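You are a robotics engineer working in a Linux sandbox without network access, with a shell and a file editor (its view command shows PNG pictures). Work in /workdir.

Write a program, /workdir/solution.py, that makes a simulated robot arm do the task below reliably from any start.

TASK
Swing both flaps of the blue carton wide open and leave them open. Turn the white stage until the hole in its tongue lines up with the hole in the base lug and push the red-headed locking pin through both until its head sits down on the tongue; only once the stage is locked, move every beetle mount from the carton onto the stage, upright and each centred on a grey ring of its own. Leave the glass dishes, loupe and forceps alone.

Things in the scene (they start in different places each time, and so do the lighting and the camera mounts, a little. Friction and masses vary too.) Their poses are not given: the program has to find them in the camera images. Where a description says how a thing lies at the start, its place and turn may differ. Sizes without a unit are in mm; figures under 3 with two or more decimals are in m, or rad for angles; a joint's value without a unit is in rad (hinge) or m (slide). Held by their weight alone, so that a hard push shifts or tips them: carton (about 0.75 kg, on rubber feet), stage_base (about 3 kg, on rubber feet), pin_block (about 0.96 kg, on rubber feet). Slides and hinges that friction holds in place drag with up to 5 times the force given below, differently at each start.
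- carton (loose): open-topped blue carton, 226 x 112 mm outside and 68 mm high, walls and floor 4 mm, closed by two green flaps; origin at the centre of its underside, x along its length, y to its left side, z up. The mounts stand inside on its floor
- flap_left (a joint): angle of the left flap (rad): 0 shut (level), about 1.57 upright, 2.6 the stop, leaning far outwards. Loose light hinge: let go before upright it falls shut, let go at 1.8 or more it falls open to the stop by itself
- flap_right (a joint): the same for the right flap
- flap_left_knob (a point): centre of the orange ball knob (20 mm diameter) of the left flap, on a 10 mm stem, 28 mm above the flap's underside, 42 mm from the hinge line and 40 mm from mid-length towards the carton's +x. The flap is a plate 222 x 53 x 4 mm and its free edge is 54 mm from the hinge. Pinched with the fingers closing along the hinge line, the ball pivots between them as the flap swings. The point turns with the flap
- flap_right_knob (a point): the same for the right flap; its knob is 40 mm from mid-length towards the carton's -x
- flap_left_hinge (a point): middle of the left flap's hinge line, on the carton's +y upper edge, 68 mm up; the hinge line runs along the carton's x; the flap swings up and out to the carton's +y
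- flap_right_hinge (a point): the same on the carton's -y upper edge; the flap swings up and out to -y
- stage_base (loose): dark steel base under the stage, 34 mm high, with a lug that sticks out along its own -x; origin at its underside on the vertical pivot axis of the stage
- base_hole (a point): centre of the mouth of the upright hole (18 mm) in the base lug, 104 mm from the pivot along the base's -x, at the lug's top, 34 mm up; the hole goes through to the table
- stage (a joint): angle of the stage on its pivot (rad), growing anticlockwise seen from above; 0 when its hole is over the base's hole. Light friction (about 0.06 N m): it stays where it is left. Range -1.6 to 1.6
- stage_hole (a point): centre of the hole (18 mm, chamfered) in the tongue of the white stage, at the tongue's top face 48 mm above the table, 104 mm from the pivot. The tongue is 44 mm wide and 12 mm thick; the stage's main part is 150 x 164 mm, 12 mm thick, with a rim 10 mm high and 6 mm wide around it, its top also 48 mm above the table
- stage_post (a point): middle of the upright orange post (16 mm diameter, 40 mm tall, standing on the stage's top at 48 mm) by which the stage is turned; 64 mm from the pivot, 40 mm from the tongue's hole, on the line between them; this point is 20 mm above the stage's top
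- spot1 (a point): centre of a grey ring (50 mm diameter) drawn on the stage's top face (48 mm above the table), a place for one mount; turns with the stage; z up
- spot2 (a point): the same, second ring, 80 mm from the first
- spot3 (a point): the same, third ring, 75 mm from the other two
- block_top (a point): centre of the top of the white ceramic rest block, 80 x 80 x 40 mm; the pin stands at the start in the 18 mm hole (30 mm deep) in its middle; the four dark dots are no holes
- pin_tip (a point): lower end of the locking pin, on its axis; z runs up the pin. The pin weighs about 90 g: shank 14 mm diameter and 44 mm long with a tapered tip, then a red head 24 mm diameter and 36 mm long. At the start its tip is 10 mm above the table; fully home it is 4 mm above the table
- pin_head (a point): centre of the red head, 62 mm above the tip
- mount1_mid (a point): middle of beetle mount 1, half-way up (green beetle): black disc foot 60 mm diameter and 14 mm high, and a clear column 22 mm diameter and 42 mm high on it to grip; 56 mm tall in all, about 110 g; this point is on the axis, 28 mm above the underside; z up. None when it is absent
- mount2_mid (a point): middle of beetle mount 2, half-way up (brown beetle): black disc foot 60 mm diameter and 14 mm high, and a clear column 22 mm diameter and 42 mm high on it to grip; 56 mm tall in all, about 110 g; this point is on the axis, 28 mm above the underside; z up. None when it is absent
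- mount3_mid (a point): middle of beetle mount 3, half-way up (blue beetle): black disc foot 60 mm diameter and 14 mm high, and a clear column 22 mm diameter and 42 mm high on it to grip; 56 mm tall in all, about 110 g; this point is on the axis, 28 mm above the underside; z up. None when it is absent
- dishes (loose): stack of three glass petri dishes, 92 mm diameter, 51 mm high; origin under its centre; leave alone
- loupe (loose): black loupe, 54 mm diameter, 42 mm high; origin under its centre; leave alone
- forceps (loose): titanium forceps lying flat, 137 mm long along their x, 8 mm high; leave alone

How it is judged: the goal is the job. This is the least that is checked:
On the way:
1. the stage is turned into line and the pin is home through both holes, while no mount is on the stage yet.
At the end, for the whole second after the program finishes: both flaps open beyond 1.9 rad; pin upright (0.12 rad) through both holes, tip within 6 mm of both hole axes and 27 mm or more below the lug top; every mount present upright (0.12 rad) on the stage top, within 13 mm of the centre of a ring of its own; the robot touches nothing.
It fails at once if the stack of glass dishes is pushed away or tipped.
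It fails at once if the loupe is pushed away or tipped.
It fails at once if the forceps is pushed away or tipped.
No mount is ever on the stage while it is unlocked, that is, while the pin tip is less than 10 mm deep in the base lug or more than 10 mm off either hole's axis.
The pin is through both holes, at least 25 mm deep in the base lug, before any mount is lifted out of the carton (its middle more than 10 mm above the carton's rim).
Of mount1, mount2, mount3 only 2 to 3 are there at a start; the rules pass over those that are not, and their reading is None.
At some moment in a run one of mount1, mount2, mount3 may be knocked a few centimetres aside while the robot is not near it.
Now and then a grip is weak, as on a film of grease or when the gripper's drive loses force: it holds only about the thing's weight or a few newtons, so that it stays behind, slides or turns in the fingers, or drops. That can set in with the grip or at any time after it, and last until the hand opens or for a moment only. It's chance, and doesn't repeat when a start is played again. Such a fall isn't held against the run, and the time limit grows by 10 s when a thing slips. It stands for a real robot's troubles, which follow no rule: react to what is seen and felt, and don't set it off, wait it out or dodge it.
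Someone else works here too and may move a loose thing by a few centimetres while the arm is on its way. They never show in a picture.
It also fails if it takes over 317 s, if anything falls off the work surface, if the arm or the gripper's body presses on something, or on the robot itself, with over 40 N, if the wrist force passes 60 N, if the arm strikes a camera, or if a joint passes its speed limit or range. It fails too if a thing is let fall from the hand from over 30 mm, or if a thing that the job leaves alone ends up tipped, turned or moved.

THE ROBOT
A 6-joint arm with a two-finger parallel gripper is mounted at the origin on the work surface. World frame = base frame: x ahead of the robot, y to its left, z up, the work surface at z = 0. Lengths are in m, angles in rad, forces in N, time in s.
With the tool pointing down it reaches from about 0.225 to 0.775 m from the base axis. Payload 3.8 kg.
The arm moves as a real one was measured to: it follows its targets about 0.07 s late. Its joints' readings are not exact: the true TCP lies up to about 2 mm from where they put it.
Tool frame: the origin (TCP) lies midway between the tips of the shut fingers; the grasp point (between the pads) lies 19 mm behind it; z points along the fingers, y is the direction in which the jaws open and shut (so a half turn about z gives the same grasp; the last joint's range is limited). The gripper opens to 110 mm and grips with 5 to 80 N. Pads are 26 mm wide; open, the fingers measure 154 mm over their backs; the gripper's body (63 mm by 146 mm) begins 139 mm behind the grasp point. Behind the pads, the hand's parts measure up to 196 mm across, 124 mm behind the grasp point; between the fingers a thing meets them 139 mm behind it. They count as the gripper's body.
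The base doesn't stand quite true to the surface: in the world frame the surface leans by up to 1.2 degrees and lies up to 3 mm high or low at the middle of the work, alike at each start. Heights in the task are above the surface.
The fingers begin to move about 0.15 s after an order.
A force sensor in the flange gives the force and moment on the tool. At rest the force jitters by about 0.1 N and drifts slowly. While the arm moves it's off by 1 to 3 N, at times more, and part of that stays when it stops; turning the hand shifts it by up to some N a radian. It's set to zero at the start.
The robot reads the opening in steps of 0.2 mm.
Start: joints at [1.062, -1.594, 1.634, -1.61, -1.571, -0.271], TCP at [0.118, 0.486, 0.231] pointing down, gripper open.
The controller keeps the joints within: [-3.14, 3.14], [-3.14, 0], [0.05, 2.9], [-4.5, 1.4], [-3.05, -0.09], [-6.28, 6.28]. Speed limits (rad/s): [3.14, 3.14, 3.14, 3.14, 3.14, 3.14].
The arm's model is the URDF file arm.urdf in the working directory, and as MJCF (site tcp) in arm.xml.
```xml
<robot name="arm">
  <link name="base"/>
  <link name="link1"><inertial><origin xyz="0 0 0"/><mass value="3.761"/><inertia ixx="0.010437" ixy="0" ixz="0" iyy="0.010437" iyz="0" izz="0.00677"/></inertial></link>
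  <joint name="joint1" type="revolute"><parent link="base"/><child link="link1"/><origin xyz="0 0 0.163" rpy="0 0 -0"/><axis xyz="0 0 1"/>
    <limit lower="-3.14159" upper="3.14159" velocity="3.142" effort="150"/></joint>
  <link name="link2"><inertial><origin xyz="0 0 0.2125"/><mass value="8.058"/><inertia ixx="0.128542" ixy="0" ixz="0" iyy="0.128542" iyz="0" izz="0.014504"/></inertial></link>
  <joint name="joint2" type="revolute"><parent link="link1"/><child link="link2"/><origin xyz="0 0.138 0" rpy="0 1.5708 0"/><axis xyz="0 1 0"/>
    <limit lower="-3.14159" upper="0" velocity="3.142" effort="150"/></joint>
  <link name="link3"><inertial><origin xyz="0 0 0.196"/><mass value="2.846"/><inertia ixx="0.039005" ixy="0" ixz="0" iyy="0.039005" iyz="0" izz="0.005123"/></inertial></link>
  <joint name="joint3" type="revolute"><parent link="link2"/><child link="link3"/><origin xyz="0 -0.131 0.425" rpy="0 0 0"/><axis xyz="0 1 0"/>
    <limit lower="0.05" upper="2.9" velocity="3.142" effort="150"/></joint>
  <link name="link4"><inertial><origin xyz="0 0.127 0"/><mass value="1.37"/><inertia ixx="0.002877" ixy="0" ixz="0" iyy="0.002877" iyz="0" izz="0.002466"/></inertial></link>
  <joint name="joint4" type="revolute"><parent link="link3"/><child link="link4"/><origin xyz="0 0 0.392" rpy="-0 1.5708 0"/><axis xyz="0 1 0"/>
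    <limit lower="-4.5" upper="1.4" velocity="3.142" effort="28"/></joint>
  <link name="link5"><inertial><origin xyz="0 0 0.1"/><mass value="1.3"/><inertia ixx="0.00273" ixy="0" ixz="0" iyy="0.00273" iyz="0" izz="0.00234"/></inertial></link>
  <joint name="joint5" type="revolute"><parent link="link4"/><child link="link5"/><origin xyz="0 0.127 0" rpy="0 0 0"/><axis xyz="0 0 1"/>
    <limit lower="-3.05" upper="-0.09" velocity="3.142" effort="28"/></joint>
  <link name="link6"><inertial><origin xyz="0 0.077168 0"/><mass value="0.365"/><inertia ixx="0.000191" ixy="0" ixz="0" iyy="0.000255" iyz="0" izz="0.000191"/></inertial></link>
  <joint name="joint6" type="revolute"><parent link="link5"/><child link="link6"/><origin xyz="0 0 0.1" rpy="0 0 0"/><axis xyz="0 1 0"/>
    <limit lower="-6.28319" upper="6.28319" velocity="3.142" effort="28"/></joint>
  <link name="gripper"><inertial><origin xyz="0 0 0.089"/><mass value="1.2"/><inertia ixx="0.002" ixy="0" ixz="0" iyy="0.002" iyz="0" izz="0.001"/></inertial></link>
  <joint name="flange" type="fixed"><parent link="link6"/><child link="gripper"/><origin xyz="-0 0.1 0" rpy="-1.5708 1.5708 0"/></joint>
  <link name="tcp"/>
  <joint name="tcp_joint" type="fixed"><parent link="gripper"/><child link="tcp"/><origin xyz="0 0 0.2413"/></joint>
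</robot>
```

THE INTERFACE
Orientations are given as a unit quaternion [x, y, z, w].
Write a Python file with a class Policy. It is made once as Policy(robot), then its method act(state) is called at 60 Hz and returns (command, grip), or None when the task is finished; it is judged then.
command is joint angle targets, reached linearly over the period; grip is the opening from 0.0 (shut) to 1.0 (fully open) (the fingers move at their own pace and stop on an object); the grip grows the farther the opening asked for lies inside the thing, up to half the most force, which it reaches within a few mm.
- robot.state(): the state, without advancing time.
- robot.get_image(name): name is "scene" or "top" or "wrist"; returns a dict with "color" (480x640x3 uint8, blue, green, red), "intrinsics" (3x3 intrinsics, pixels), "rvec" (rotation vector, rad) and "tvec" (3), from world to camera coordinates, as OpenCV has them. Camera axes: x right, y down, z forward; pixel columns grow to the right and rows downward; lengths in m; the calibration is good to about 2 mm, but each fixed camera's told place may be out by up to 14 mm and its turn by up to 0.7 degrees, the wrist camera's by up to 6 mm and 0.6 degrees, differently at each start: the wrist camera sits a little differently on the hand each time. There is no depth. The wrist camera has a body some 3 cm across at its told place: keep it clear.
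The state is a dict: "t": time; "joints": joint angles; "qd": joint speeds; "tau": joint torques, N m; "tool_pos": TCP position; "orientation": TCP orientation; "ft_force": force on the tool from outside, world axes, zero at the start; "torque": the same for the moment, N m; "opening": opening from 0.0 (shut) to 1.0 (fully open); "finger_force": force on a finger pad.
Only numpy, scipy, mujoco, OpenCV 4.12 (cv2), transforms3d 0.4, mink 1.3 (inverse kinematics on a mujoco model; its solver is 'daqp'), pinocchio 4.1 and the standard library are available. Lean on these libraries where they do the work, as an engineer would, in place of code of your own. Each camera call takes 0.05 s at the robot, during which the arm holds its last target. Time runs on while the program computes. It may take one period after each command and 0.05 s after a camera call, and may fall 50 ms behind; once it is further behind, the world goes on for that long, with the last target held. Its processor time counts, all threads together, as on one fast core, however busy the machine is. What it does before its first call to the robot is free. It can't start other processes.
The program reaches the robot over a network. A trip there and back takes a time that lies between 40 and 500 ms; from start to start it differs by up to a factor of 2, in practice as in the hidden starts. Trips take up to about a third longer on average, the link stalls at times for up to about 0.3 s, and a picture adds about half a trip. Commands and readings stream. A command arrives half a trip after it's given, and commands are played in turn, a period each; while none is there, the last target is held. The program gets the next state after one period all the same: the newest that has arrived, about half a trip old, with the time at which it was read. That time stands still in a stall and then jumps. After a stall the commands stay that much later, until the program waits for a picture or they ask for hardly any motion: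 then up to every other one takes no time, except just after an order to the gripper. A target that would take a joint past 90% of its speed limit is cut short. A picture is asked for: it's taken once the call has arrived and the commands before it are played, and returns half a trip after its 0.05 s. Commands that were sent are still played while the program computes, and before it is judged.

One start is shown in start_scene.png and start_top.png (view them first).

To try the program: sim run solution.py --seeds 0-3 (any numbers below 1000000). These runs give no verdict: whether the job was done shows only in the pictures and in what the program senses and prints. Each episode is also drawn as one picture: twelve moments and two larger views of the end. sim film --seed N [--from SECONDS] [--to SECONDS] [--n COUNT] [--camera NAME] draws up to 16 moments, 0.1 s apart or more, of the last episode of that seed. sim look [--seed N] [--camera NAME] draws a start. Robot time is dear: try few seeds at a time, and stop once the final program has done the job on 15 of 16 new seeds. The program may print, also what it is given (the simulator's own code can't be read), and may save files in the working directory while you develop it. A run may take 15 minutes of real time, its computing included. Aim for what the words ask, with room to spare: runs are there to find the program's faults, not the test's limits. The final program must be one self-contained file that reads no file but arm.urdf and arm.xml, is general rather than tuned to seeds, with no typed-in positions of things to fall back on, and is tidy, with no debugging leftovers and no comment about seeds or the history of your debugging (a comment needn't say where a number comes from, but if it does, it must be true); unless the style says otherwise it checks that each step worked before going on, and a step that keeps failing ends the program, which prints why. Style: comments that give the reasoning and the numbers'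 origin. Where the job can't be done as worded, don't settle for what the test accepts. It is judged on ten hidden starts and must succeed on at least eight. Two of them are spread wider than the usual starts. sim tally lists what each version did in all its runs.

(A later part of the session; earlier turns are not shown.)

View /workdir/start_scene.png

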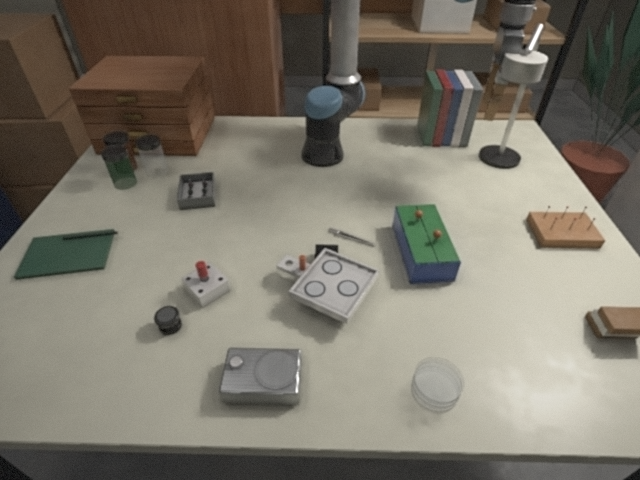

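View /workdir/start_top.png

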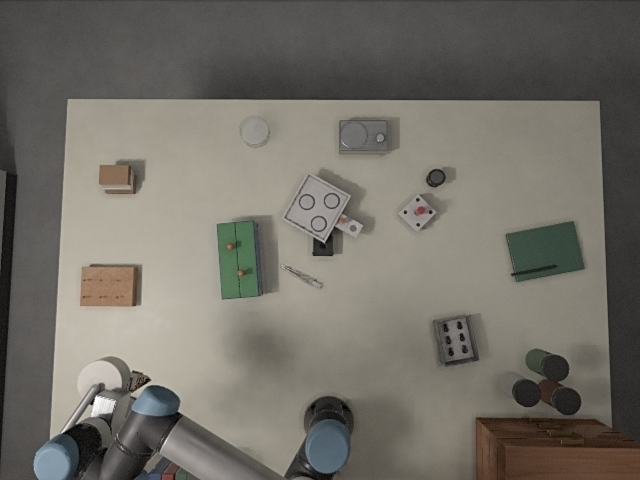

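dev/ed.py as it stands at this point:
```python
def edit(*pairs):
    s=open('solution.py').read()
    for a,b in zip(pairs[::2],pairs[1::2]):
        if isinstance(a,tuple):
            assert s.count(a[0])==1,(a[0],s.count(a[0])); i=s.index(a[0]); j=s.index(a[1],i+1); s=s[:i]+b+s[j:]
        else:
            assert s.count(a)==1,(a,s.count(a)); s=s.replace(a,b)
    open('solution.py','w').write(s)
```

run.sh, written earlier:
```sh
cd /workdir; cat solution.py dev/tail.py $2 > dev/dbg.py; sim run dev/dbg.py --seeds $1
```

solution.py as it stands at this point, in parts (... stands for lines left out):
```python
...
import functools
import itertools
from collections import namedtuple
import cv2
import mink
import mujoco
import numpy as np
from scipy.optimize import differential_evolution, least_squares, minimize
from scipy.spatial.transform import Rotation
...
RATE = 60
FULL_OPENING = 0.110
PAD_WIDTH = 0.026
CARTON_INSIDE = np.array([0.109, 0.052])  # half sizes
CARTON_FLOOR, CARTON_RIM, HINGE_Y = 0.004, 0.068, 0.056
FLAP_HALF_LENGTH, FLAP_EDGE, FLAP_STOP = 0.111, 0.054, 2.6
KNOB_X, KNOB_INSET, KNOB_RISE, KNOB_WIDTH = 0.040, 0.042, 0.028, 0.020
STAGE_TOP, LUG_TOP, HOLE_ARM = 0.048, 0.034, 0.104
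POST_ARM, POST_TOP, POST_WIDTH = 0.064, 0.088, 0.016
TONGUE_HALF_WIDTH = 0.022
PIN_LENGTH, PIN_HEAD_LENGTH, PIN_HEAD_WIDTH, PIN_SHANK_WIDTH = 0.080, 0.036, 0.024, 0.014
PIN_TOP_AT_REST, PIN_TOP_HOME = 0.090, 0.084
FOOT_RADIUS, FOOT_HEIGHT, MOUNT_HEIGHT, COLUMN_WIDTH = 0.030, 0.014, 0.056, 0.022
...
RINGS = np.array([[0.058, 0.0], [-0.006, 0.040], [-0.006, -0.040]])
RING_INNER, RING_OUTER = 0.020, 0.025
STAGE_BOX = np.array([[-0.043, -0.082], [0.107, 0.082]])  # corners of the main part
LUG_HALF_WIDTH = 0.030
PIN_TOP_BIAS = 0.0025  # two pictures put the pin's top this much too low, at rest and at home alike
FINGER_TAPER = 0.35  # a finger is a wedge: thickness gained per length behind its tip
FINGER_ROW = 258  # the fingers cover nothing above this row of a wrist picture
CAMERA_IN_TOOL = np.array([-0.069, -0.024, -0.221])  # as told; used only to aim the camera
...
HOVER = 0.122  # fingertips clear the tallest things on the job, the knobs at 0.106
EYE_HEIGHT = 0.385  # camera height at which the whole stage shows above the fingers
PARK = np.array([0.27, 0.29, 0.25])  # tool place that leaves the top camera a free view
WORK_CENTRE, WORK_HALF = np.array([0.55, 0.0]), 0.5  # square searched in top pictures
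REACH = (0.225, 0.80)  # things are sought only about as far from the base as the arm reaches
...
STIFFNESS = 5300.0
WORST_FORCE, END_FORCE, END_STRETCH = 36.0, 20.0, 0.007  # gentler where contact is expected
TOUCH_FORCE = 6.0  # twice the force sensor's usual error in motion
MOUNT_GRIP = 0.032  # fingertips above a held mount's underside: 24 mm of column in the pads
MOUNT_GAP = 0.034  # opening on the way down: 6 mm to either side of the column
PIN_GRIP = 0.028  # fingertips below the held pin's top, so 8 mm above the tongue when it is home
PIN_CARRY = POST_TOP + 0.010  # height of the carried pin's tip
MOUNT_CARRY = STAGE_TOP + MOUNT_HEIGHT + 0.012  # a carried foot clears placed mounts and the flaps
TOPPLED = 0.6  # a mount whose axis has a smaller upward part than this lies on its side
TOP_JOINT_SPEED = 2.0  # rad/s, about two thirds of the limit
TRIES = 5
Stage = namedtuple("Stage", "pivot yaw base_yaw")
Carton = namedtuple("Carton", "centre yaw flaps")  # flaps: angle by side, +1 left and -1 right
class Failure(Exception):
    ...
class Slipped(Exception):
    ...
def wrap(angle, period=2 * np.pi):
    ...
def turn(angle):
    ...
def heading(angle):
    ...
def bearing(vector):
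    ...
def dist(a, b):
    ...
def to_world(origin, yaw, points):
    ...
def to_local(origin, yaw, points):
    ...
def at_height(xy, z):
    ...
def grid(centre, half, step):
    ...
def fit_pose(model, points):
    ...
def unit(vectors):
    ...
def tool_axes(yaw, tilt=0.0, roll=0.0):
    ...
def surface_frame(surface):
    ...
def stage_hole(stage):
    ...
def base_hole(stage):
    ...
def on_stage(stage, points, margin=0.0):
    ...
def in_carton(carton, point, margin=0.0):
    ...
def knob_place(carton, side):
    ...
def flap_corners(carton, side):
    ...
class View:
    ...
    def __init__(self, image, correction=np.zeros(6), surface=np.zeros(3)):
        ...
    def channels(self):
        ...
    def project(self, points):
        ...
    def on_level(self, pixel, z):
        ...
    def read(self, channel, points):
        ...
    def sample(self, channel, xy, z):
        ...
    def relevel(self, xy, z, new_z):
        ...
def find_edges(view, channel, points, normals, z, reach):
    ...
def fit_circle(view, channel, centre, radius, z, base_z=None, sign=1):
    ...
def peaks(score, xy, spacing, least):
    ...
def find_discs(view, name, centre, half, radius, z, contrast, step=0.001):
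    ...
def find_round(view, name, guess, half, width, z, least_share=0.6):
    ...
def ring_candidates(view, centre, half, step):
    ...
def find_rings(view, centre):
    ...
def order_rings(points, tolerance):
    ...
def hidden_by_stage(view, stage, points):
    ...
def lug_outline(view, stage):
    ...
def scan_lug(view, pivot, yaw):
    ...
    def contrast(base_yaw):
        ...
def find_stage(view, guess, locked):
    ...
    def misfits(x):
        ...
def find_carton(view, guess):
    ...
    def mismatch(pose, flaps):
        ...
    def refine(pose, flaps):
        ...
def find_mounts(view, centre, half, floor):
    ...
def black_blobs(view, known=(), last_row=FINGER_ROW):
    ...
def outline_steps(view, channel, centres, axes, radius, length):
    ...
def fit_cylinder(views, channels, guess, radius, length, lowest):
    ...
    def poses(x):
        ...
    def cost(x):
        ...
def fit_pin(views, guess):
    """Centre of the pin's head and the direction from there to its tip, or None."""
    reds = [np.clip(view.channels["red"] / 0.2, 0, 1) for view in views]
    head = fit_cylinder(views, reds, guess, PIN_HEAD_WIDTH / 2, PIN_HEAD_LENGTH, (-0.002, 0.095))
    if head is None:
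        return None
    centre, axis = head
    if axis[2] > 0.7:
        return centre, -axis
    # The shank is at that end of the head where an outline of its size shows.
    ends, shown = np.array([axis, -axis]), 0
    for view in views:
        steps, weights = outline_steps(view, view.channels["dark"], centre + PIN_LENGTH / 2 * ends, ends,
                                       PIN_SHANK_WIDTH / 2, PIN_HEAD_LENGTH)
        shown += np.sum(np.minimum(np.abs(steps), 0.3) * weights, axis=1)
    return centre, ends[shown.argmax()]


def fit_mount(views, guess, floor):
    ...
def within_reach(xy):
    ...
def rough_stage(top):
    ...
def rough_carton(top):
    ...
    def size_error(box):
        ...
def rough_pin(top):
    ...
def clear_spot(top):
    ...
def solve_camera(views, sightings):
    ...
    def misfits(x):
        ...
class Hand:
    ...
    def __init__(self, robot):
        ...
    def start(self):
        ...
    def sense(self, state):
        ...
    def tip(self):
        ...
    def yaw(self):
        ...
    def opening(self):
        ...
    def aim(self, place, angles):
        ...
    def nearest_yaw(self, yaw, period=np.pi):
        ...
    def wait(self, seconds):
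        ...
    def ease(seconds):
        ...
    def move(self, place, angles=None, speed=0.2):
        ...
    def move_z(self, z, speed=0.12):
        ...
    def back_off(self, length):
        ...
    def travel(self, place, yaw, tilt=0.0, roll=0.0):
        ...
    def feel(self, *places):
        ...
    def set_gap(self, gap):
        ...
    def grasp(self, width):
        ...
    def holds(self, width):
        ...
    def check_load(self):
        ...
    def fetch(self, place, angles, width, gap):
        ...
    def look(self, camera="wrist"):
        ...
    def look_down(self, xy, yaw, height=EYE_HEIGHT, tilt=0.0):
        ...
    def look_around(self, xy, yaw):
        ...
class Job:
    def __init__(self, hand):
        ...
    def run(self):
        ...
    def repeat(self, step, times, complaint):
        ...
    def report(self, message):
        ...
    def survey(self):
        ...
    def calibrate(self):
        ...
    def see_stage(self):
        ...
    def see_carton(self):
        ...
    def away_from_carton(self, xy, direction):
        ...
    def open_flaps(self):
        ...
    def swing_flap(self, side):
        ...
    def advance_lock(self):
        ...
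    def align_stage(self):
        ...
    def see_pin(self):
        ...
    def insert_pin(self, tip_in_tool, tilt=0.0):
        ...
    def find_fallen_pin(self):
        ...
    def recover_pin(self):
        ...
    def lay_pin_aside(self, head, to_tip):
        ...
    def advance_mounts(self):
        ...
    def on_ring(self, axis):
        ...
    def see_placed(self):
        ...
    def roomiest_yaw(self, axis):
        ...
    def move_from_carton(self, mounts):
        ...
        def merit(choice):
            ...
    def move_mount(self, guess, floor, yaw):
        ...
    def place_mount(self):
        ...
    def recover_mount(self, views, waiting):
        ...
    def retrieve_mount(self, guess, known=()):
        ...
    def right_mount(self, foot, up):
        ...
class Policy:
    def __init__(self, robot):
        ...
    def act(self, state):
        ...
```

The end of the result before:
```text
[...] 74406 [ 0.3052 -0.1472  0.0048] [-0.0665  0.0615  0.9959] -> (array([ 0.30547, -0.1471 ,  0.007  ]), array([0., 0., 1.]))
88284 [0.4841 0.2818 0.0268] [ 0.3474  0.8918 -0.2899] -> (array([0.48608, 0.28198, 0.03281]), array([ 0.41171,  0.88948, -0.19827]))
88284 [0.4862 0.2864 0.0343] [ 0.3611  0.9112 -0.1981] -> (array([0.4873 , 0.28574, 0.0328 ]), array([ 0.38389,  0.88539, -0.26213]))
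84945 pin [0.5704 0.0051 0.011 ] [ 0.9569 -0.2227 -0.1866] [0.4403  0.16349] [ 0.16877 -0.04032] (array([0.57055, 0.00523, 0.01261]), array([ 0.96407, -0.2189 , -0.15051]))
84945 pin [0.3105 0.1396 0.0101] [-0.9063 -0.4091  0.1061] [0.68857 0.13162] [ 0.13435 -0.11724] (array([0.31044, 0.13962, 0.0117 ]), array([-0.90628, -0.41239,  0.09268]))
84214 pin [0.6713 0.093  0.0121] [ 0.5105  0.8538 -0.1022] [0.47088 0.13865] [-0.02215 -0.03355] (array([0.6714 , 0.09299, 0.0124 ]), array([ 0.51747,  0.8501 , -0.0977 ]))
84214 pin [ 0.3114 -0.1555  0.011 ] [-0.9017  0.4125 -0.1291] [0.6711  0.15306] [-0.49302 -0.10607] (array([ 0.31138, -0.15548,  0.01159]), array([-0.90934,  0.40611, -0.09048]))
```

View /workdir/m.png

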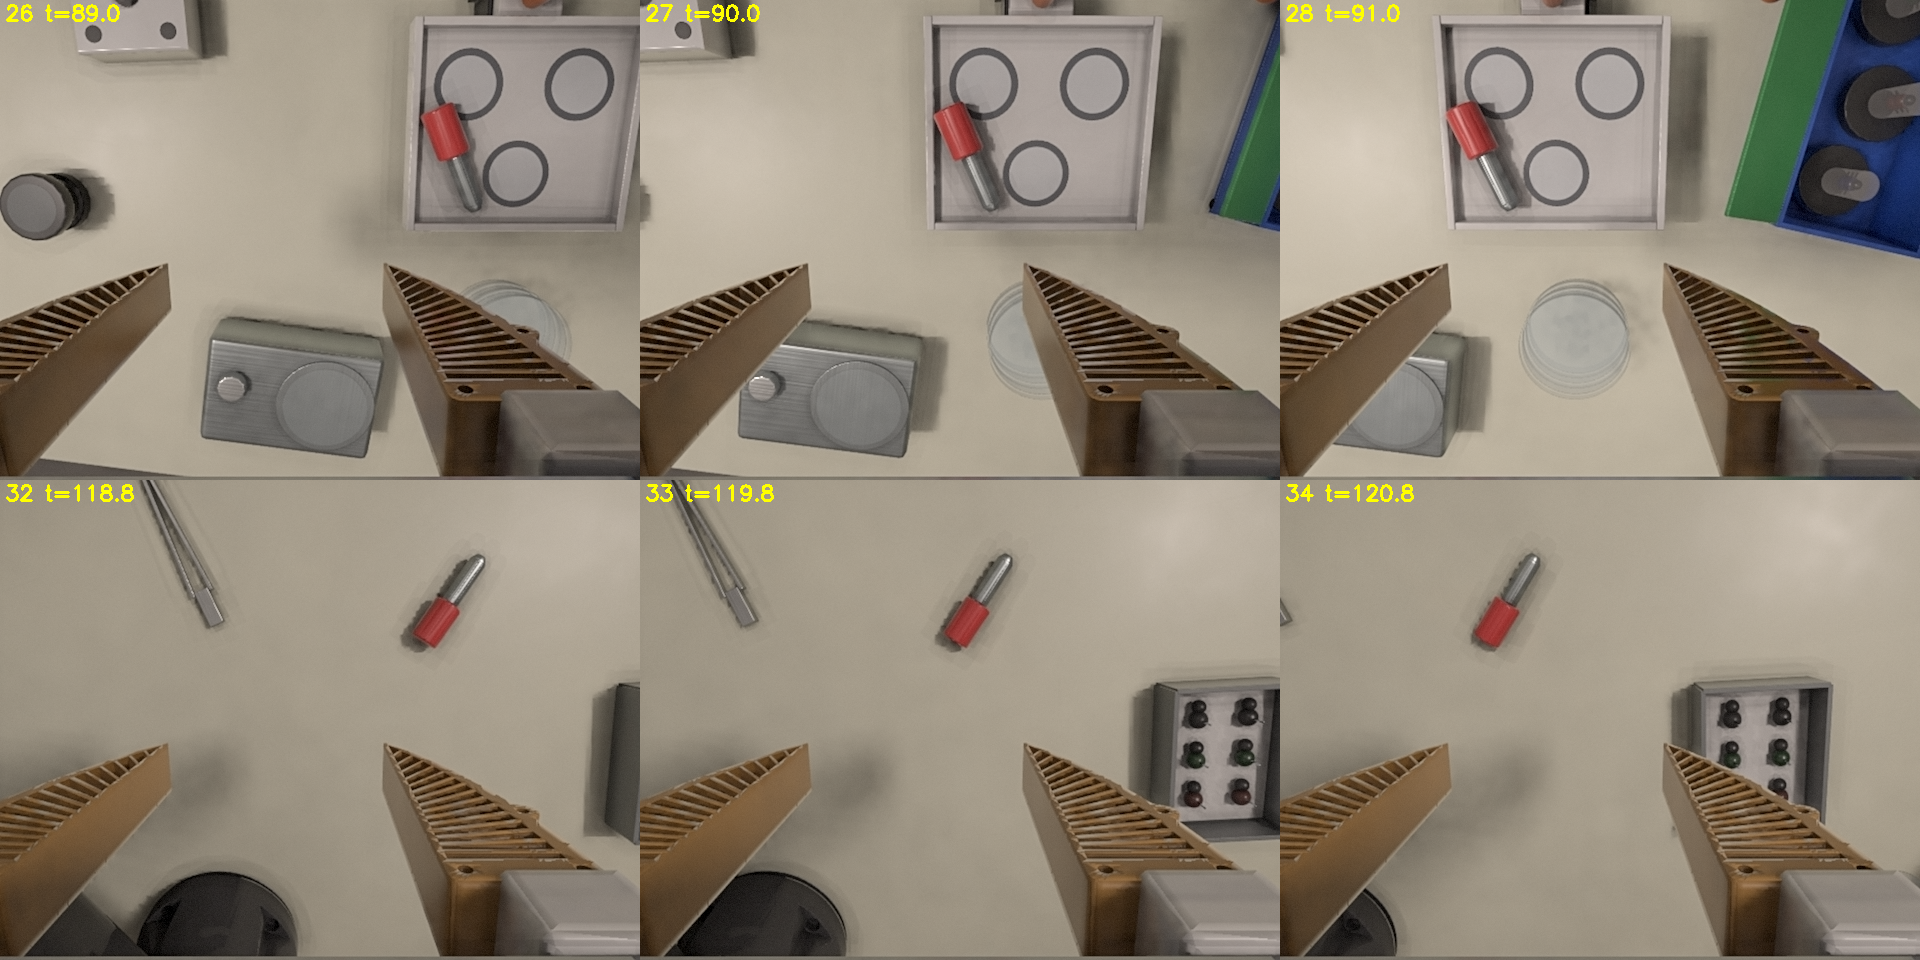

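```bash
cd /workdir; cat > dev/e10.py <<'E'
from ed import edit
edit('''    # The shank is at that end''','''    if axis[2] < 0.25:  # a lying pin rests level on its head; so small a slope is the fit's noise
        axis = unit(axis * [1, 1, 0])
    # The shank is at that end''')
E
python3 dev/e10.py; (sh dev/run.sh 110,113 dev/i3.py || true) 2>&1 | grep -v drawn; cat solution.py | sed -n 1,620p
```

```text
seed 110: stopped at 302.05 s: the program stopped with an error, or used up its computing time (302.05 s, 12.68 s of it while the program computed)
  peaks (forces smoothed over 0.04 s; joint_speed as a share of its limit): {'wrist_N': 19.36, 'joint_speed': 0.61}; upsets: ['mount2 knocked at 46.3 s']
  printed:
    Traceback (most recent call last):
      File "/workdir/dev/dbg.py", line 1408, in act
        pickle.dump(LOG,open(f'dev/log_{tag}.pk','wb')); np.save(f'dev/tr_{tag}.npy',TRACE); open(f'dev/txt_{tag}','w').write('\n'.join(DBG)+'\n')
        ~~~~~~~~~~~^^^^^^^^^^^^^^^^^^^^^^^^^^^^^^^^^^^^
    OSError: [Errno 27] File too large
    18 s: opening the left flap
    INJECT knob at 22.8 (+0.8) [ 0.6004  0.2922  0.0972 -4.7873 -0.0536  0.    ]
    27 s: opening the left flap
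    37 s: opening the right flap
    49 s: turning the stage by -0.481 rad
    INJECT post at 56.9 (+1.4) [ 0.5348  0.0169  0.064  -2.8771  0.      0.    ]
    64 s: picking up the pin
    INJECT pin at 68.8 (+0.5) [ 0.5685 -0.2574  0.0992 -6.1417  0.      0.    ]
    71 s: it slipped out of the fingers
    76 s: picking up the pin
    99 s: the stage is locked
    101 s: picking up a mount
    INJECT mount at 109.1 (+2.4) [ 0.6091  0.1153  0.164  -4.5704  0.      0.    ]
    111 s: it slipped out of the fingers
    115 s: a mount is missing
    121 s: righting a toppled mount
    131 s: a mount is missing
    134 s: righting a toppled mount
    144 s: a mount is missing
    147 s: righting a toppled mount
    157 s: a mount is missing
    160 s: righting a toppled mount
    170 s: a mount is missing
    174 s: righting a toppled mount
    183 s: a mount is missing
    187 s: righting a toppled mount
    197 s: a mount is missing
    200 s: righting a toppled mount
    211 s: a mount is missing
    214 s: righting a toppled mount
    224 s: a mount is missing
    227 s: righting a toppled mount
    238 s: a mount is missing
    241 s: righting a toppled mount
    251 s: a mount is missing
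    255 s: righting a toppled mount
    265 s: a mount is missing
    269 s: righting a toppled mount
    279 s: a mount is missing
    282 s: righting a toppled mount
    292 s: a mount is missing
    295 s: righting a toppled mount
    301 s: stopped: not every mount could be put on a ring
seed 113: ran (176.34 s, 2.73 s of it while the program computed)
  peaks (forces smoothed over 0.04 s; joint_speed as a share of its limit): {'wrist_N': 18.72, 'joint_speed': 0.59}
  printed:
    19 s: opening the left flap
    INJECT knob at 24.8 (+1.2) [ 0.5628  0.2867  0.1055 -4.8405 -0.1137  0.    ]
    29 s: opening the left flap
    39 s: opening the right flap
    52 s: turning the stage by -0.437 rad
    INJECT post at 59.8 (+1.5) [ 0.5501 -0.052   0.064  -3.2932  0.      0.    ]
    68 s: picking up the pin
    INJECT pin at 77.3 (+4.9) [ 0.512  -0.0381  0.1489 -6.4977  0.      0.    ]
    78 s: it slipped out of the fingers
    84 s: the stage is locked
    86 s: picking up a mount
    INJECT mount at 95.6 (+2.6) [ 0.6471  0.024   0.1631 -4.9392  0.      0.    ]
    97 s: it slipped out of the fingers
    102 s: a mount is missing
    106 s: picking up a stray mount
    120 s: a mount is missing
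    123 s: picking up a stray mount
    140 s: picking up a mount
    INJECT mount at 150.8 (+3.6) [ 0.6543  0.0097  0.164  -4.9412  0.      0.    ]
    152 s: it slipped out of the fingers
    157 s: picking up a mount
    174 s: done: flaps open, stage locked, 2 mounts on their rings
    log 98441 surface [-0.0082  0.012  -0.0034]
2 run
"""Open the carton, lock the stage with the pin, and move the beetle mounts onto the rings.

The top camera only says roughly where things are. Everything that is touched is measured with
the wrist camera, which is first calibrated on the stage's rings. Each phase is a loop of "look,
then do what is still missing", so a slip or a moved thing leads to another try.

Motions are generators that yield once per control period. Lengths are in m, angles in rad.
Positions are in the surface frame: the world frame, leaned and lifted to lie on the work surface.
A tool pose is (x, y, z, yaw, tilt, roll); see tool_axes.
"""
import functools
import itertools
from collections import namedtuple

import cv2
import mink
import mujoco
import numpy as np
from scipy.optimize import differential_evolution, least_squares, minimize
from scipy.spatial.transform import Rotation

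# ---- Sizes given in the task ----
RATE = 60
FULL_OPENING = 0.110
PAD_WIDTH = 0.026
CARTON_INSIDE = np.array([0.109, 0.052])  # half sizes
CARTON_FLOOR, CARTON_RIM, HINGE_Y = 0.004, 0.068, 0.056
FLAP_HALF_LENGTH, FLAP_EDGE, FLAP_STOP = 0.111, 0.054, 2.6
KNOB_X, KNOB_INSET, KNOB_RISE, KNOB_WIDTH = 0.040, 0.042, 0.028, 0.020
STAGE_TOP, LUG_TOP, HOLE_ARM = 0.048, 0.034, 0.104
POST_ARM, POST_TOP, POST_WIDTH = 0.064, 0.088, 0.016
TONGUE_HALF_WIDTH = 0.022
PIN_LENGTH, PIN_HEAD_LENGTH, PIN_HEAD_WIDTH, PIN_SHANK_WIDTH = 0.080, 0.036, 0.024, 0.014
PIN_TOP_AT_REST, PIN_TOP_HOME = 0.090, 0.084
FOOT_RADIUS, FOOT_HEIGHT, MOUNT_HEIGHT, COLUMN_WIDTH = 0.030, 0.014, 0.056, 0.022

# ---- Sizes measured in wrist pictures (stage frame: origin on the pivot, tongue along -x) ----
RINGS = np.array([[0.058, 0.0], [-0.006, 0.040], [-0.006, -0.040]])
RING_INNER, RING_OUTER = 0.020, 0.025
STAGE_BOX = np.array([[-0.043, -0.082], [0.107, 0.082]])  # corners of the main part
LUG_HALF_WIDTH = 0.030
PIN_TOP_BIAS = 0.0025  # two pictures put the pin's top this much too low, at rest and at home alike
FINGER_TAPER = 0.35  # a finger is a wedge: thickness gained per length behind its tip
FINGER_ROW = 258  # the fingers cover nothing above this row of a wrist picture
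CAMERA_IN_TOOL = np.array([-0.069, -0.024, -0.221])  # as told; used only to aim the camera

# ---- Choices ----
HOVER = 0.122  # fingertips clear the tallest things on the job, the knobs at 0.106
EYE_HEIGHT = 0.385  # camera height at which the whole stage shows above the fingers
PARK = np.array([0.27, 0.29, 0.25])  # tool place that leaves the top camera a free view
WORK_CENTRE, WORK_HALF = np.array([0.55, 0.0]), 0.5  # square searched in top pictures
REACH = (0.225, 0.80)  # things are sought only about as far from the base as the arm reaches
# Pressing on a rigid thing builds force with every mm that the target lies beyond it: 8 N was
# measured at 0.62 from the base and 13 N at 0.42, so about 5300 N per m, divided by that distance.
# A feeling move limits the target's lead over the last reading to what would give these forces,
# which keeps it well below the 60 N limit however late the readings are.
STIFFNESS = 5300.0
WORST_FORCE, END_FORCE, END_STRETCH = 36.0, 20.0, 0.007  # gentler where contact is expected
TOUCH_FORCE = 6.0  # twice the force sensor's usual error in motion
MOUNT_GRIP = 0.032  # fingertips above a held mount's underside: 24 mm of column in the pads
MOUNT_GAP = 0.034  # opening on the way down: 6 mm to either side of the column
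PIN_GRIP = 0.028  # fingertips below the held pin's top, so 8 mm above the tongue when it is home
PIN_CARRY = POST_TOP + 0.010  # height of the carried pin's tip
MOUNT_CARRY = STAGE_TOP + MOUNT_HEIGHT + 0.012  # a carried foot clears placed mounts and the flaps
TOPPLED = 0.6  # a mount whose axis has a smaller upward part than this lies on its side
TOP_JOINT_SPEED = 2.0  # rad/s, about two thirds of the limit
TRIES = 5

Stage = namedtuple("Stage", "pivot yaw base_yaw")
Carton = namedtuple("Carton", "centre yaw flaps")  # flaps: angle by side, +1 left and -1 right


class Failure(Exception):
    """A step kept failing; the message says which."""


class Slipped(Exception):
    """The thing in the hand is gone."""


# ======================================== Geometry ========================================

def wrap(angle, period=2 * np.pi):
    return (angle + period / 2) % period - period / 2


def turn(angle):
    return np.array([[np.cos(angle), -np.sin(angle)], [np.sin(angle), np.cos(angle)]])


def heading(angle):
    return np.stack([np.cos(angle), np.sin(angle)], axis=-1)


def bearing(vector):
    return np.arctan2(vector[1], vector[0])


def dist(a, b):
    return np.linalg.norm(np.subtract(a, b), axis=-1)


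def to_world(origin, yaw, points):
    return origin + np.asarray(points) @ turn(yaw).T


def to_local(origin, yaw, points):
    return (np.asarray(points) - origin) @ turn(yaw)


def at_height(xy, z):
    xy = np.asarray(xy, float)
    return np.concatenate([xy, np.broadcast_to(z, xy.shape[:-1])[..., None]], axis=-1)


def grid(centre, half, step):
    ticks = np.arange(-half, half, step)
    return np.dstack(np.meshgrid(centre[0] + ticks, centre[1] + ticks))


def fit_pose(model, points):
    """Plane pose that lays the model on the points: origin, yaw and the worst misfit."""
    a, b = model - model.mean(0), points - points.mean(0)
    yaw = np.arctan2(np.sum(a[:, 0] * b[:, 1] - a[:, 1] * b[:, 0]), np.sum(a * b))
    origin = points.mean(0) - turn(yaw) @ model.mean(0)
    return origin, yaw, dist(to_world(origin, yaw, model), points).max()


def unit(vectors):
    return vectors / np.maximum(np.linalg.norm(vectors, axis=-1, keepdims=True), 1e-9)


def tool_axes(yaw, tilt=0.0, roll=0.0):
    """Tool pointing down, its x along yaw. Tilt swings the tips towards yaw, roll to the left of it."""
    return Rotation.from_euler("ZYX", [yaw, -tilt, np.pi + roll]).as_matrix()


def surface_frame(surface):
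    """World axes and origin of the surface z = height + slope_x * x + slope_y * y."""
    height, slope_x, slope_y = surface
    return Rotation.from_rotvec([slope_y, -slope_x, 0]).as_matrix(), np.array([0, 0, height])


def stage_hole(stage):
    return stage.pivot - HOLE_ARM * heading(stage.yaw)


def base_hole(stage):
    return stage.pivot - HOLE_ARM * heading(stage.base_yaw)


def on_stage(stage, points, margin=0.0):
    local = to_local(stage.pivot, stage.yaw, points)
    return np.all((local > STAGE_BOX[0] - margin) & (local < STAGE_BOX[1] + margin), axis=-1)


def in_carton(carton, point, margin=0.0):
    return np.all(np.abs(to_local(carton.centre, carton.yaw, point)) < CARTON_INSIDE + margin)


def knob_place(carton, side):
    return to_world(carton.centre, carton.yaw, side * np.array([KNOB_X, HINGE_Y - KNOB_INSET]))


def flap_corners(carton, side):
    angle = carton.flaps[side]
    edge_y, edge_z = HINGE_Y - FLAP_EDGE * np.cos(angle), CARTON_RIM + FLAP_EDGE * np.sin(angle)
    xy = np.c_[FLAP_HALF_LENGTH * np.array([-1, 1, 1, -1]), side * np.repeat([HINGE_Y, edge_y], 2)]
    mid_plate = np.repeat([CARTON_RIM, edge_z], 2) + 0.002
    return at_height(to_world(carton.centre, carton.yaw, xy), mid_plate)


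# ========================================= Vision =========================================

class View:
    """A picture with its camera's pose in the surface frame."""

    def __init__(self, image, correction=np.zeros(6), surface=np.zeros(3)):
        """correction: the camera's shift and rotation vector from its told pose, in its own axes."""
        self.image = image
        self.K = np.asarray(image["intrinsics"], float)
        told = Rotation.from_rotvec(np.ravel(image["rvec"])).as_matrix().T
        axes, origin = surface_frame(surface)
        self.origin = axes.T @ (told @ (correction[:3] - np.ravel(image["tvec"])) - origin)
        self.axes = axes.T @ told @ Rotation.from_rotvec(correction[3:]).as_matrix()

    @functools.cached_property
    def channels(self):
        """Log brightness and colour ratios, whose contrasts do not change with the light's strength."""
        b, g, r = cv2.split(self.image["color"].astype(np.float32) + 5)
        dark, green, not_blue = -np.log(b + g + r), (g - np.maximum(r, b)) / g, (r - b) / b
        orange = (r - g) / (r + g)
        red = np.maximum(orange - np.maximum(g - b, 0) / (r + g), 0)  # orange, less its yellow part
        # Black is 1 on a mount's foot and 0 on table, stage, carton and light shadows.
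        shade = dark - np.percentile(dark[::4, ::4], 25)
        black = (np.clip((shade - 0.3) / 0.5, 0, 1) * np.clip((not_blue + 0.35) / 0.2, 0, 1)
                 * np.clip((0.15 - green) / 0.08, 0, 1))
        return {"dark": dark, "green": green, "not blue": np.clip(not_blue, -0.5, 0),
                "orange": orange, "red": red, "black": np.float32(black)}

    def project(self, points):
        x = (points - self.origin) @ self.axes @ self.K.T
        return x[..., :2] / x[..., 2:]

    def on_level(self, pixel, z):
        ray = self.axes @ np.linalg.solve(self.K, [*pixel, 1.0])
        return (self.origin + ray * (z - self.origin[2]) / ray[2])[:2]

    def read(self, channel, points):
        """The channel's values at a 2-D array of points."""
        uv = self.project(points).astype(np.float32)
        return cv2.remap(channel, uv[..., 0], uv[..., 1], cv2.INTER_LINEAR,
                         borderMode=cv2.BORDER_REPLICATE)

    def sample(self, channel, xy, z):
        return self.read(channel, at_height(xy, z))

    def relevel(self, xy, z, new_z):
        """Where the sight line through (xy, z) meets another level."""
        eye = self.origin
        return eye[:2] + (xy - eye[:2]) * (eye[2] - new_z) / (eye[2] - z)


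def find_edges(view, channel, points, normals, z, reach):
    """Move each point along its normal to where the channel falls fastest; also give that fall."""
    step = 0.0002
    offsets = np.arange(-reach, reach + step, step)
    lines = points[:, None] + normals[:, None] * offsets[:, None]
    profiles = view.sample(channel, lines, np.reshape(z, (-1, 1)))
    fall = cv2.GaussianBlur(-np.gradient(profiles, axis=1), (13, 1), 2.0)
    return points + normals * offsets[fall.argmax(1), None], fall.max(1)


def fit_circle(view, channel, centre, radius, z, base_z=None, sign=1):
    """Refine a circle that is high (sign 1) or low (-1) inside. Gives centre and share of edge found.

    With base_z it is an upright cylinder, whose outline towards the camera is its lower edge.
    """
    normals = heading(np.linspace(0, 2 * np.pi, 72, endpoint=False))
    levels = np.full(len(normals), z)
    if base_z is not None:
        levels[normals @ (view.origin[:2] - centre) > radius] = base_z
    fitted = np.array([*centre, radius])
    for reach in (0.004, 0.002):
        points, fall = find_edges(view, channel, fitted[:2] + radius * normals, sign * normals,
                                  levels, reach)
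        points = points[fall > 0.25 * np.percentile(fall, 75)]
        if len(points) < 10:
            return centre, 0.0
        # The radius may give a little, as blur moves an edge; hidden stretches count as outliers.
        fit = least_squares(lambda c: np.append(dist(points, c[:2]) - c[2], c[2] - radius),
                            fitted, loss="cauchy", f_scale=0.0004, x_scale=0.001)
        fitted = fit.x
    return fitted[:2], np.sum(np.abs(fit.fun[:-1]) < 0.001) / len(normals)


def peaks(score, xy, spacing, least):
    """Local maxima of a score map above a least value, best first."""
    top = (score == cv2.dilate(score, np.ones((spacing, spacing)))) & (score > least)
< truncated lines 338-401 >
...0], [0.0, -1.0], [-1.0, 0.0]], len(along), axis=0)
    points = [-HOLE_ARM, 0] + LUG_HALF_WIDTH * normals + np.tile(along, 3)[:, None] * normals[:, ::-1]
    visible = ~hidden_by_stage(view, stage, to_world(stage.pivot, stage.base_yaw, points))
    return points[visible], normals[visible]


def scan_lug(view, pivot, yaw):
    """The base yaw, within the joint's range, at which the lug's outline shows most clearly."""
    dark = view.channels["dark"]

    def contrast(base_yaw):
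        points, normals = lug_outline(view, Stage(pivot, yaw, base_yaw))
        if len(points) == 0:
            return 0.0
        pairs = np.array([points - 0.002 * normals, points + 0.002 * normals])
        inside, outside = view.sample(dark, to_world(pivot, base_yaw, pairs), LUG_TOP)
        return np.sum(inside - outside)

    return max(yaw + np.arange(-1.6, 1.6, 0.015), key=contrast)


def find_stage(view, guess, locked):
    """Stage and base from a picture taken above the pivot, or None.

    From there the lug's sides are clean outlines. They, the post and the rings are fitted together;
    once mounts cover the rings, the pin and the post give the first estimate instead.
    """
    rings = find_rings(view, guess.pivot)
    triple = order_rings(rings, 0.0015)
    if triple is not None:
        pivot, yaw, _ = fit_pose(RINGS, triple)
        post = find_round(view, "orange", pivot - POST_ARM * heading(yaw), 0.01, POST_WIDTH, POST_TOP)
    elif locked:
        pin = find_round(view, "red", stage_hole(guess), 0.07, PIN_HEAD_WIDTH, PIN_TOP_HOME)
        if pin is None:
            return None
        beside = pin + (HOLE_ARM - POST_ARM) * heading(guess.yaw)
        post = find_round(view, "orange", beside, 0.015, POST_WIDTH, POST_TOP)
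        if post is None:
            return None
        yaw = bearing(post - pin)
        pivot = post + POST_ARM * heading(yaw)
    else:
        return None
    base_yaw = yaw if locked else scan_lug(view, pivot, yaw)
    stage = Stage(pivot, yaw, base_yaw)

    def misfits(x):
        lug = np.sum((to_local(x[:2], x[3], edges) - points) * normals, axis=1) - x[4]
        errors = [lug, [3 * x[4]]]  # x[4] lets blur widen the lug a little all round
        if post is not None:
            errors.append(3 * (x[:2] - POST_ARM * heading(x[2]) - post))
        for ring in rings:
            spots = to_world(x[:2], x[2], RINGS)
            errors.append(8 * (spots[dist(spots, ring).argmin()] - ring))
        return np.concatenate(errors)

    for reach in (0.006, 0.002):
        points, normals = lug_outline(view, stage)
        if len(points) < 10:
            return None
        edges, _ = find_edges(view, view.channels["dark"], to_world(stage.pivot, stage.base_yaw, points),
                              to_world(0, stage.base_yaw, normals), LUG_TOP, reach)
        fit = least_squares(misfits, [*stage.pivot, stage.yaw, stage.base_yaw, 0], loss="soft_l1",
                            f_scale=0.0003, x_scale=[0.001, 0.001, 0.01, 0.01, 0.001])
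        stage = Stage(fit.x[:2], fit.x[2], fit.x[3])
    return stage if np.median(np.abs(fit.fun[:len(points)])) < 0.0007 else None


def find_carton(view, guess):
    """Carton pose and flap angles that best cover the green in a wrist picture, or None."""
    green = view.channels["green"][:FINGER_ROW] > 0.13

    def mismatch(pose, flaps):
        drawn = np.zeros(green.shape, np.uint8)
        for side in flaps:
            corners = view.project(flap_corners(Carton(pose[:2], pose[2], flaps), side))
            cv2.fillConvexPoly(drawn, np.int32(16 * corners), 1, shift=4)
        drawn = drawn.view(bool)
        return np.count_nonzero(drawn ^ green) / max(np.count_nonzero(drawn | green), 1)

    def refine(pose, flaps):
        simplex = pose + np.vstack([np.zeros(3), np.diag([0.02, 0.02, 0.15])])
        fit = minimize(mismatch, pose, args=(flaps,), method="Nelder-Mead",
                       options=dict(initial_simplex=simplex, xatol=0.0005, fatol=0.002))
        return fit.fun, fit.x, flaps

    # A flap comes to rest shut or at its stop, unless something props it up.
    _, pose, flaps = min((refine(np.array([*guess.centre, guess.yaw]), {1: left, -1: right})
                          for left, right in itertools.product((0.0, FLAP_STOP), repeat=2)),
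                         key=lambda fit: fit[0])
    for side in flaps:
        flaps[side] = min(np.linspace(0, FLAP_STOP, 27),
                          key=lambda angle: mismatch(pose, {**flaps, side: angle}))
    misfit, pose, _ = refine(pose, flaps)
    return Carton(pose[:2], pose[2], flaps) if misfit < 0.25 else None


def find_mounts(view, centre, half, floor):
    """Axes of the upright mounts standing on the carton's floor, the stage or the table.

    Each direction round a foot's outline casts one capped vote, so that the whole faint outline
    of a foot outvotes the strong but partial one of its shadow.
    """
    channel = view.channels["not blue" if floor == CARTON_FLOOR else "dark"]
    step, top = 0.001, floor + FOOT_HEIGHT
    n = round(FOOT_RADIUS / step)
    xy = grid(centre, half + FOOT_RADIUS, step)
    slopes = np.dstack(np.gradient(cv2.GaussianBlur(view.sample(channel, xy, top), (0, 0), 1.0))[::-1])
    normals, size = heading(np.linspace(0, 2 * np.pi, 48, endpoint=False)), len(xy) - 2 * n
    votes = np.zeros((size, size))
    for normal, (column, row) in zip(normals, n + np.rint(n * normals).astype(int)):
        fall = -slopes[row:row + size, column:column + size] @ normal
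        votes += np.clip(fall / 0.04, 0, 1) / len(normals)
    fits = [fit_circle(view, channel, guess, FOOT_RADIUS, top, floor)
            for guess in peaks(votes, xy[n:-n, n:-n], 9, 0.45)[:12]]
    mounts = []
    for axis, share in sorted(fits, key=lambda fit: -fit[1]):
        if share > 0.55 and all(dist(axis, other) > 1.8 * FOOT_RADIUS for other in mounts):
            mounts.append(axis)
    return mounts


def black_blobs(view, known=(), last_row=FINGER_ROW):
    """Rough places of black things at least 9 mm thick (which a ring is not), largest first.

    known lists the (centre, radius) of those to pass over.
    """
    mask = np.uint8(view.channels["black"][:last_row] > 0.6)
    for centre, radius in known:
        pixels = radius * view.K[0, 0] / (view.origin[2] - centre[2])
        cv2.circle(mask, np.int32(view.project(centre)), int(pixels), 0, cv2.FILLED)
    level = 0.04  # between a foot on the table and one on the stage
    pixel = (view.origin[2] - level) / view.K[0, 0]
    size = max(round(0.009 / pixel), 2)
    mask = cv2.morphologyEx(mask, cv2.MORPH_OPEN, cv2.getStructuringElement(cv2.MORPH_ELLIPSE, (size, size)))
    cover = cv2.GaussianBlur(np.float32(mask), (0, 0), 0.015 / pixel)
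    where = np.dstack(np.indices(mask.shape)[::-1])
    return [view.on_level(spot, level) for spot in peaks(cover, where, int(0.04 / pixel), 0.25)]


def outline_steps(view, channel, centres, axes, radius, length):
    """For many cylinder poses: the channel's step across pieces of the outline, and their weights."""
    sight = unit(centres - view.origin)
    right = unit(np.cross(view.axes[:, 1], sight))
    across = np.stack([right, np.cross(sight, right)], axis=1)
    angles = np.linspace(0, 2 * np.pi, 24, endpoint=False)
    # The outline is the polygon through the cylinder's extreme points in each direction.
    directions, axes = heading(angles) @ across, axes[:, None]
    along = np.sum(directions * axes, axis=-1, keepdims=True)
    corners = (centres[:, None] + radius * unit(directions - along * axes)
               + np.sign(along) * length / 2 * axes)
    sides = np.roll(corners, -1, axis=1) - corners
    points = np.concatenate([corners + share * sides for share in (0.2, 0.5, 0.8)], axis=1)
    normals = np.tile(np.cross(sides, sight[:, None]), (1, 3, 1))
    weights = np.linalg.norm(normals, axis=-1)
    # The narrow step makes the fit sharp, the wide one lets the search find it.
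    steps = sum(view.read(channel, points - gap * unit(normals)) - view.read(channel, points + gap * unit(normals))
                for gap in (0.001, 0.004)) / 2
    return steps, weights / weights.sum(axis=1, keepdims=True)


def fit_cylinder(views, channels, guess, radius, length, lowest):
    """Centre and upward axis of a cylinder in any attitude, from channels that are 1 on it; or None.

    lowest is the range of heights in which its lowest point lies.
    """
    def poses(x):
        flat, rise = np.cos(x[4]), np.sin(x[4])
        return (at_height(x[:2].T, x[2] + radius * flat + length / 2 * np.abs(rise)),
                at_height(heading(x[3]) * flat[:, None], rise))

    def cost(x):
        outlines = (outline_steps(view, channel, *poses(x), radius, length)
                    for view, channel in zip(views, channels))
        return -np.mean([np.sum(steps * weights, axis=1) for steps, weights in outlines], axis=0)

    bounds = [(guess[0] - 0.025, guess[0] + 0.025), (guess[1] - 0.025, guess[1] + 0.025),
              lowest, (-3.6, 3.6), (-0.2, np.pi / 2)]
    fit = differential_evolution(cost, bounds, popsize=30, maxiter=90, tol=0.003, seed=0,
                                 vectorized=True, updating="deferred", polish=False)
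    (centre,), (axis,) = poses(fit.x[:, None])
    return (centre, axis * np.copysign(1, axis[2])) if fit.fun < -0.3 else None


def fit_pin(views, guess):
    """Centre of the pin's head and the direction from there to its tip, or None."""
    reds = [np.clip(view.channels["red"] / 0.2, 0, 1) for view in views]
    head = fit_cylinder(views, reds, guess, PIN_HEAD_WIDTH / 2, PIN_HEAD_LENGTH, (-0.002, 0.095))
    if head is None:
        return None
    centre, axis = head
    if axis[2] > 0.7:
        return centre, -axis
    if axis[2] < 0.25:  # a lying pin rests level on its head; so small a slope is the fit's noise
        axis = unit(axis * [1, 1, 0])
    # The shank is at that end of the head where an outline of its size shows.
    ends, shown = np.array([axis, -axis]), 0
    for view in views:
        steps, weights = outline_steps(view, view.channels["dark"], centre + PIN_LENGTH / 2 * ends, ends,
                                       PIN_SHANK_WIDTH / 2, PIN_HEAD_LENGTH)
        shown += np.sum(np.minimum(np.abs(steps), 0.3) * weights, axis=1)
    return centre, ends[shown.argmax()]


def fit_mount(views, guess, floor):
    """Centre of a mount's foot and the direction from there up its column, or None."""
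    foot = fit_cylinder(views, [view.channels["black"] for view in views], guess,
                        FOOT_RADIUS, FOOT_HEIGHT, (floor - 0.002, floor + 0.004))
    if foot is None:
        return None
    centre, axis = foot
    if axis[2] > TOPPLED:
        # A lean within the fit's noise is none (on the rim it is 0.17 or more), and the bare table
        # has nothing to prop a foot up.
        if axis[2] > np.cos(0.13) or floor == 0:
            return at_height(centre[:2], floor + FOOT_HEIGHT / 2), np.array([0.0, 0.0, 1.0])
        return centre, axis
    # With the foot on edge, the clear column is on the side where its beetle shows as fine detail.
    # It is also likelier to point down, since a toppled mount rests on its column's end or on no column.
    ends, level = np.array([axis, -axis]), unit(np.cross(axis, [0, 0, 1]))
    along, across = np.meshgrid(np.linspace(0.02, 0.05, 16), np.linspace(-0.011, 0.011, 12))
    points = centre + along.reshape(-1, 1) * ends[:, None] + across.reshape(-1, 1) * level
    detail = [np.hypot(*np.gradient(cv2.GaussianBlur(view.channels["dark"], (0, 0), 0.7))) for view in views]
    shown = np.mean([np.minimum(view.read(edges, points) / 0.04, 1) for view, edges in zip(views, detail)],
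                    axis=(0, 2))
    return centre, ends[np.argmax(shown - 0.5 * ends[:, 2])]


def within_reach(xy):
    radius = dist(xy, 0)
    return (xy[..., 0] > 0.15) & (radius > REACH[0]) & (radius < REACH[1])


def rough_stage(top):
    """Stage in a top picture, where the post tells the nearly equal sides of the pattern apart."""
    triple = order_rings(ring_candidates(top, WORK_CENTRE, WORK_HALF, 0.002), 0.006)
    if triple is None:
        return None
    poses = [fit_pose(RINGS, np.roll(triple, k, axis=0))[:2] for k in range(3)]
    orange = top.channels["orange"]
    pivot, yaw = max(poses, key=lambda pose: top.sample(
        orange, grid(pose[0] - POST_ARM * heading(pose[1]), 0.008, 0.002), POST_TOP).mean())
    return Stage(pivot, yaw, scan_lug(top, pivot, yaw))


def rough_carton(top):
    """The shut carton in a top picture: the green patch whose size is nearest that of both flaps."""
    step = 0.002
    xy = grid(WORK_CENTRE, WORK_HALF, step)
    green = np.uint8(top.sample(top.channels["green"], xy, CARTON_RIM) > 0.12)
    green = cv2.morphologyEx(green, cv2.MORPH_CLOSE, np.ones((5, 5)))
    boxes = map(cv2.minAreaRect, cv2.findContours(green, cv2.RETR_EXTERNAL, cv2.CHAIN_APPROX_SIMPLE)[0])

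    def size_error(box):
        return dist(np.sort(box[1]) * step, [2 * FLAP_EDGE, 2 * FLAP_HALF_LENGTH])

    box = min(boxes, key=size_error, default=None)
    if box is None or size_error(box) > 0.04:
        return None
    centre, (width, height), degrees = box
    yaw = wrap(np.radians(degrees) + (height > width) * np.pi / 2, np.pi)
    return Carton(xy[0, 0] + step * np.array(centre), yaw, {1: 0.0, -1: 0.0})


def rough_pin(top):
    spots = find_discs(top, "red", WORK_CENTRE, WORK_HALF, 0.014, 0.06, 0.05, step=0.002)
    return next(iter(spots[within_reach(spots)]), None)


def clear_spot(top):
    """The place on the table, at a handy distance, that is furthest from anything in a top picture."""
    xy = grid(WORK_CENTRE, WORK_HALF, 0.003)
    flat = cv2.GaussianBlur(top.sample(top.channels["dark"], xy, 0.0), (0, 0), 1.0)
    room = cv2.distanceTransform(np.uint8(np.hypot(*np.gradient(flat)) < 0.03), cv2.DIST_L2, 5)
    radius = dist(xy, 0)
    room[(radius < 0.36) | (radius > 0.55) | (np.abs(xy[..., 1]) > 0.5 * xy[..., 0])] = 0
    return xy[np.unravel_index(room.argmax(), room.shape)]


def solve_camera(views, sightings):
    """Bundle adjustment of the wrist camera's mount and the three rings' places.

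    Gives the mount's correction, the rings in the world frame and the worst misfit in pixels.
    """
    pixels = [view.project(at_height(rings, STAGE_TOP)) for view, rings in zip(views, sightings)]

    def misfits(x):
        errors = [View(view.image, x[:6]).project(x[6:].reshape(3, 3)) - seen
                  for view, seen in zip(views, pixels)]
        # The told mount is a weak prior: its stated error weighs like a tenth of a pixel.
        return np.concatenate([np.ravel(errors), 0.1 * x[:3] / 0.006, 0.1 * x[3:6] / 0.01])

    start = np.concatenate([np.zeros(6), at_height(sightings[-1], STAGE_TOP).ravel()])
    fit = least_squares(misfits, start, x_scale=0.001)
    return fit.x[:6], fit.x[6:].reshape(3, 3), np.abs(fit.fun[:-6]).max()
```

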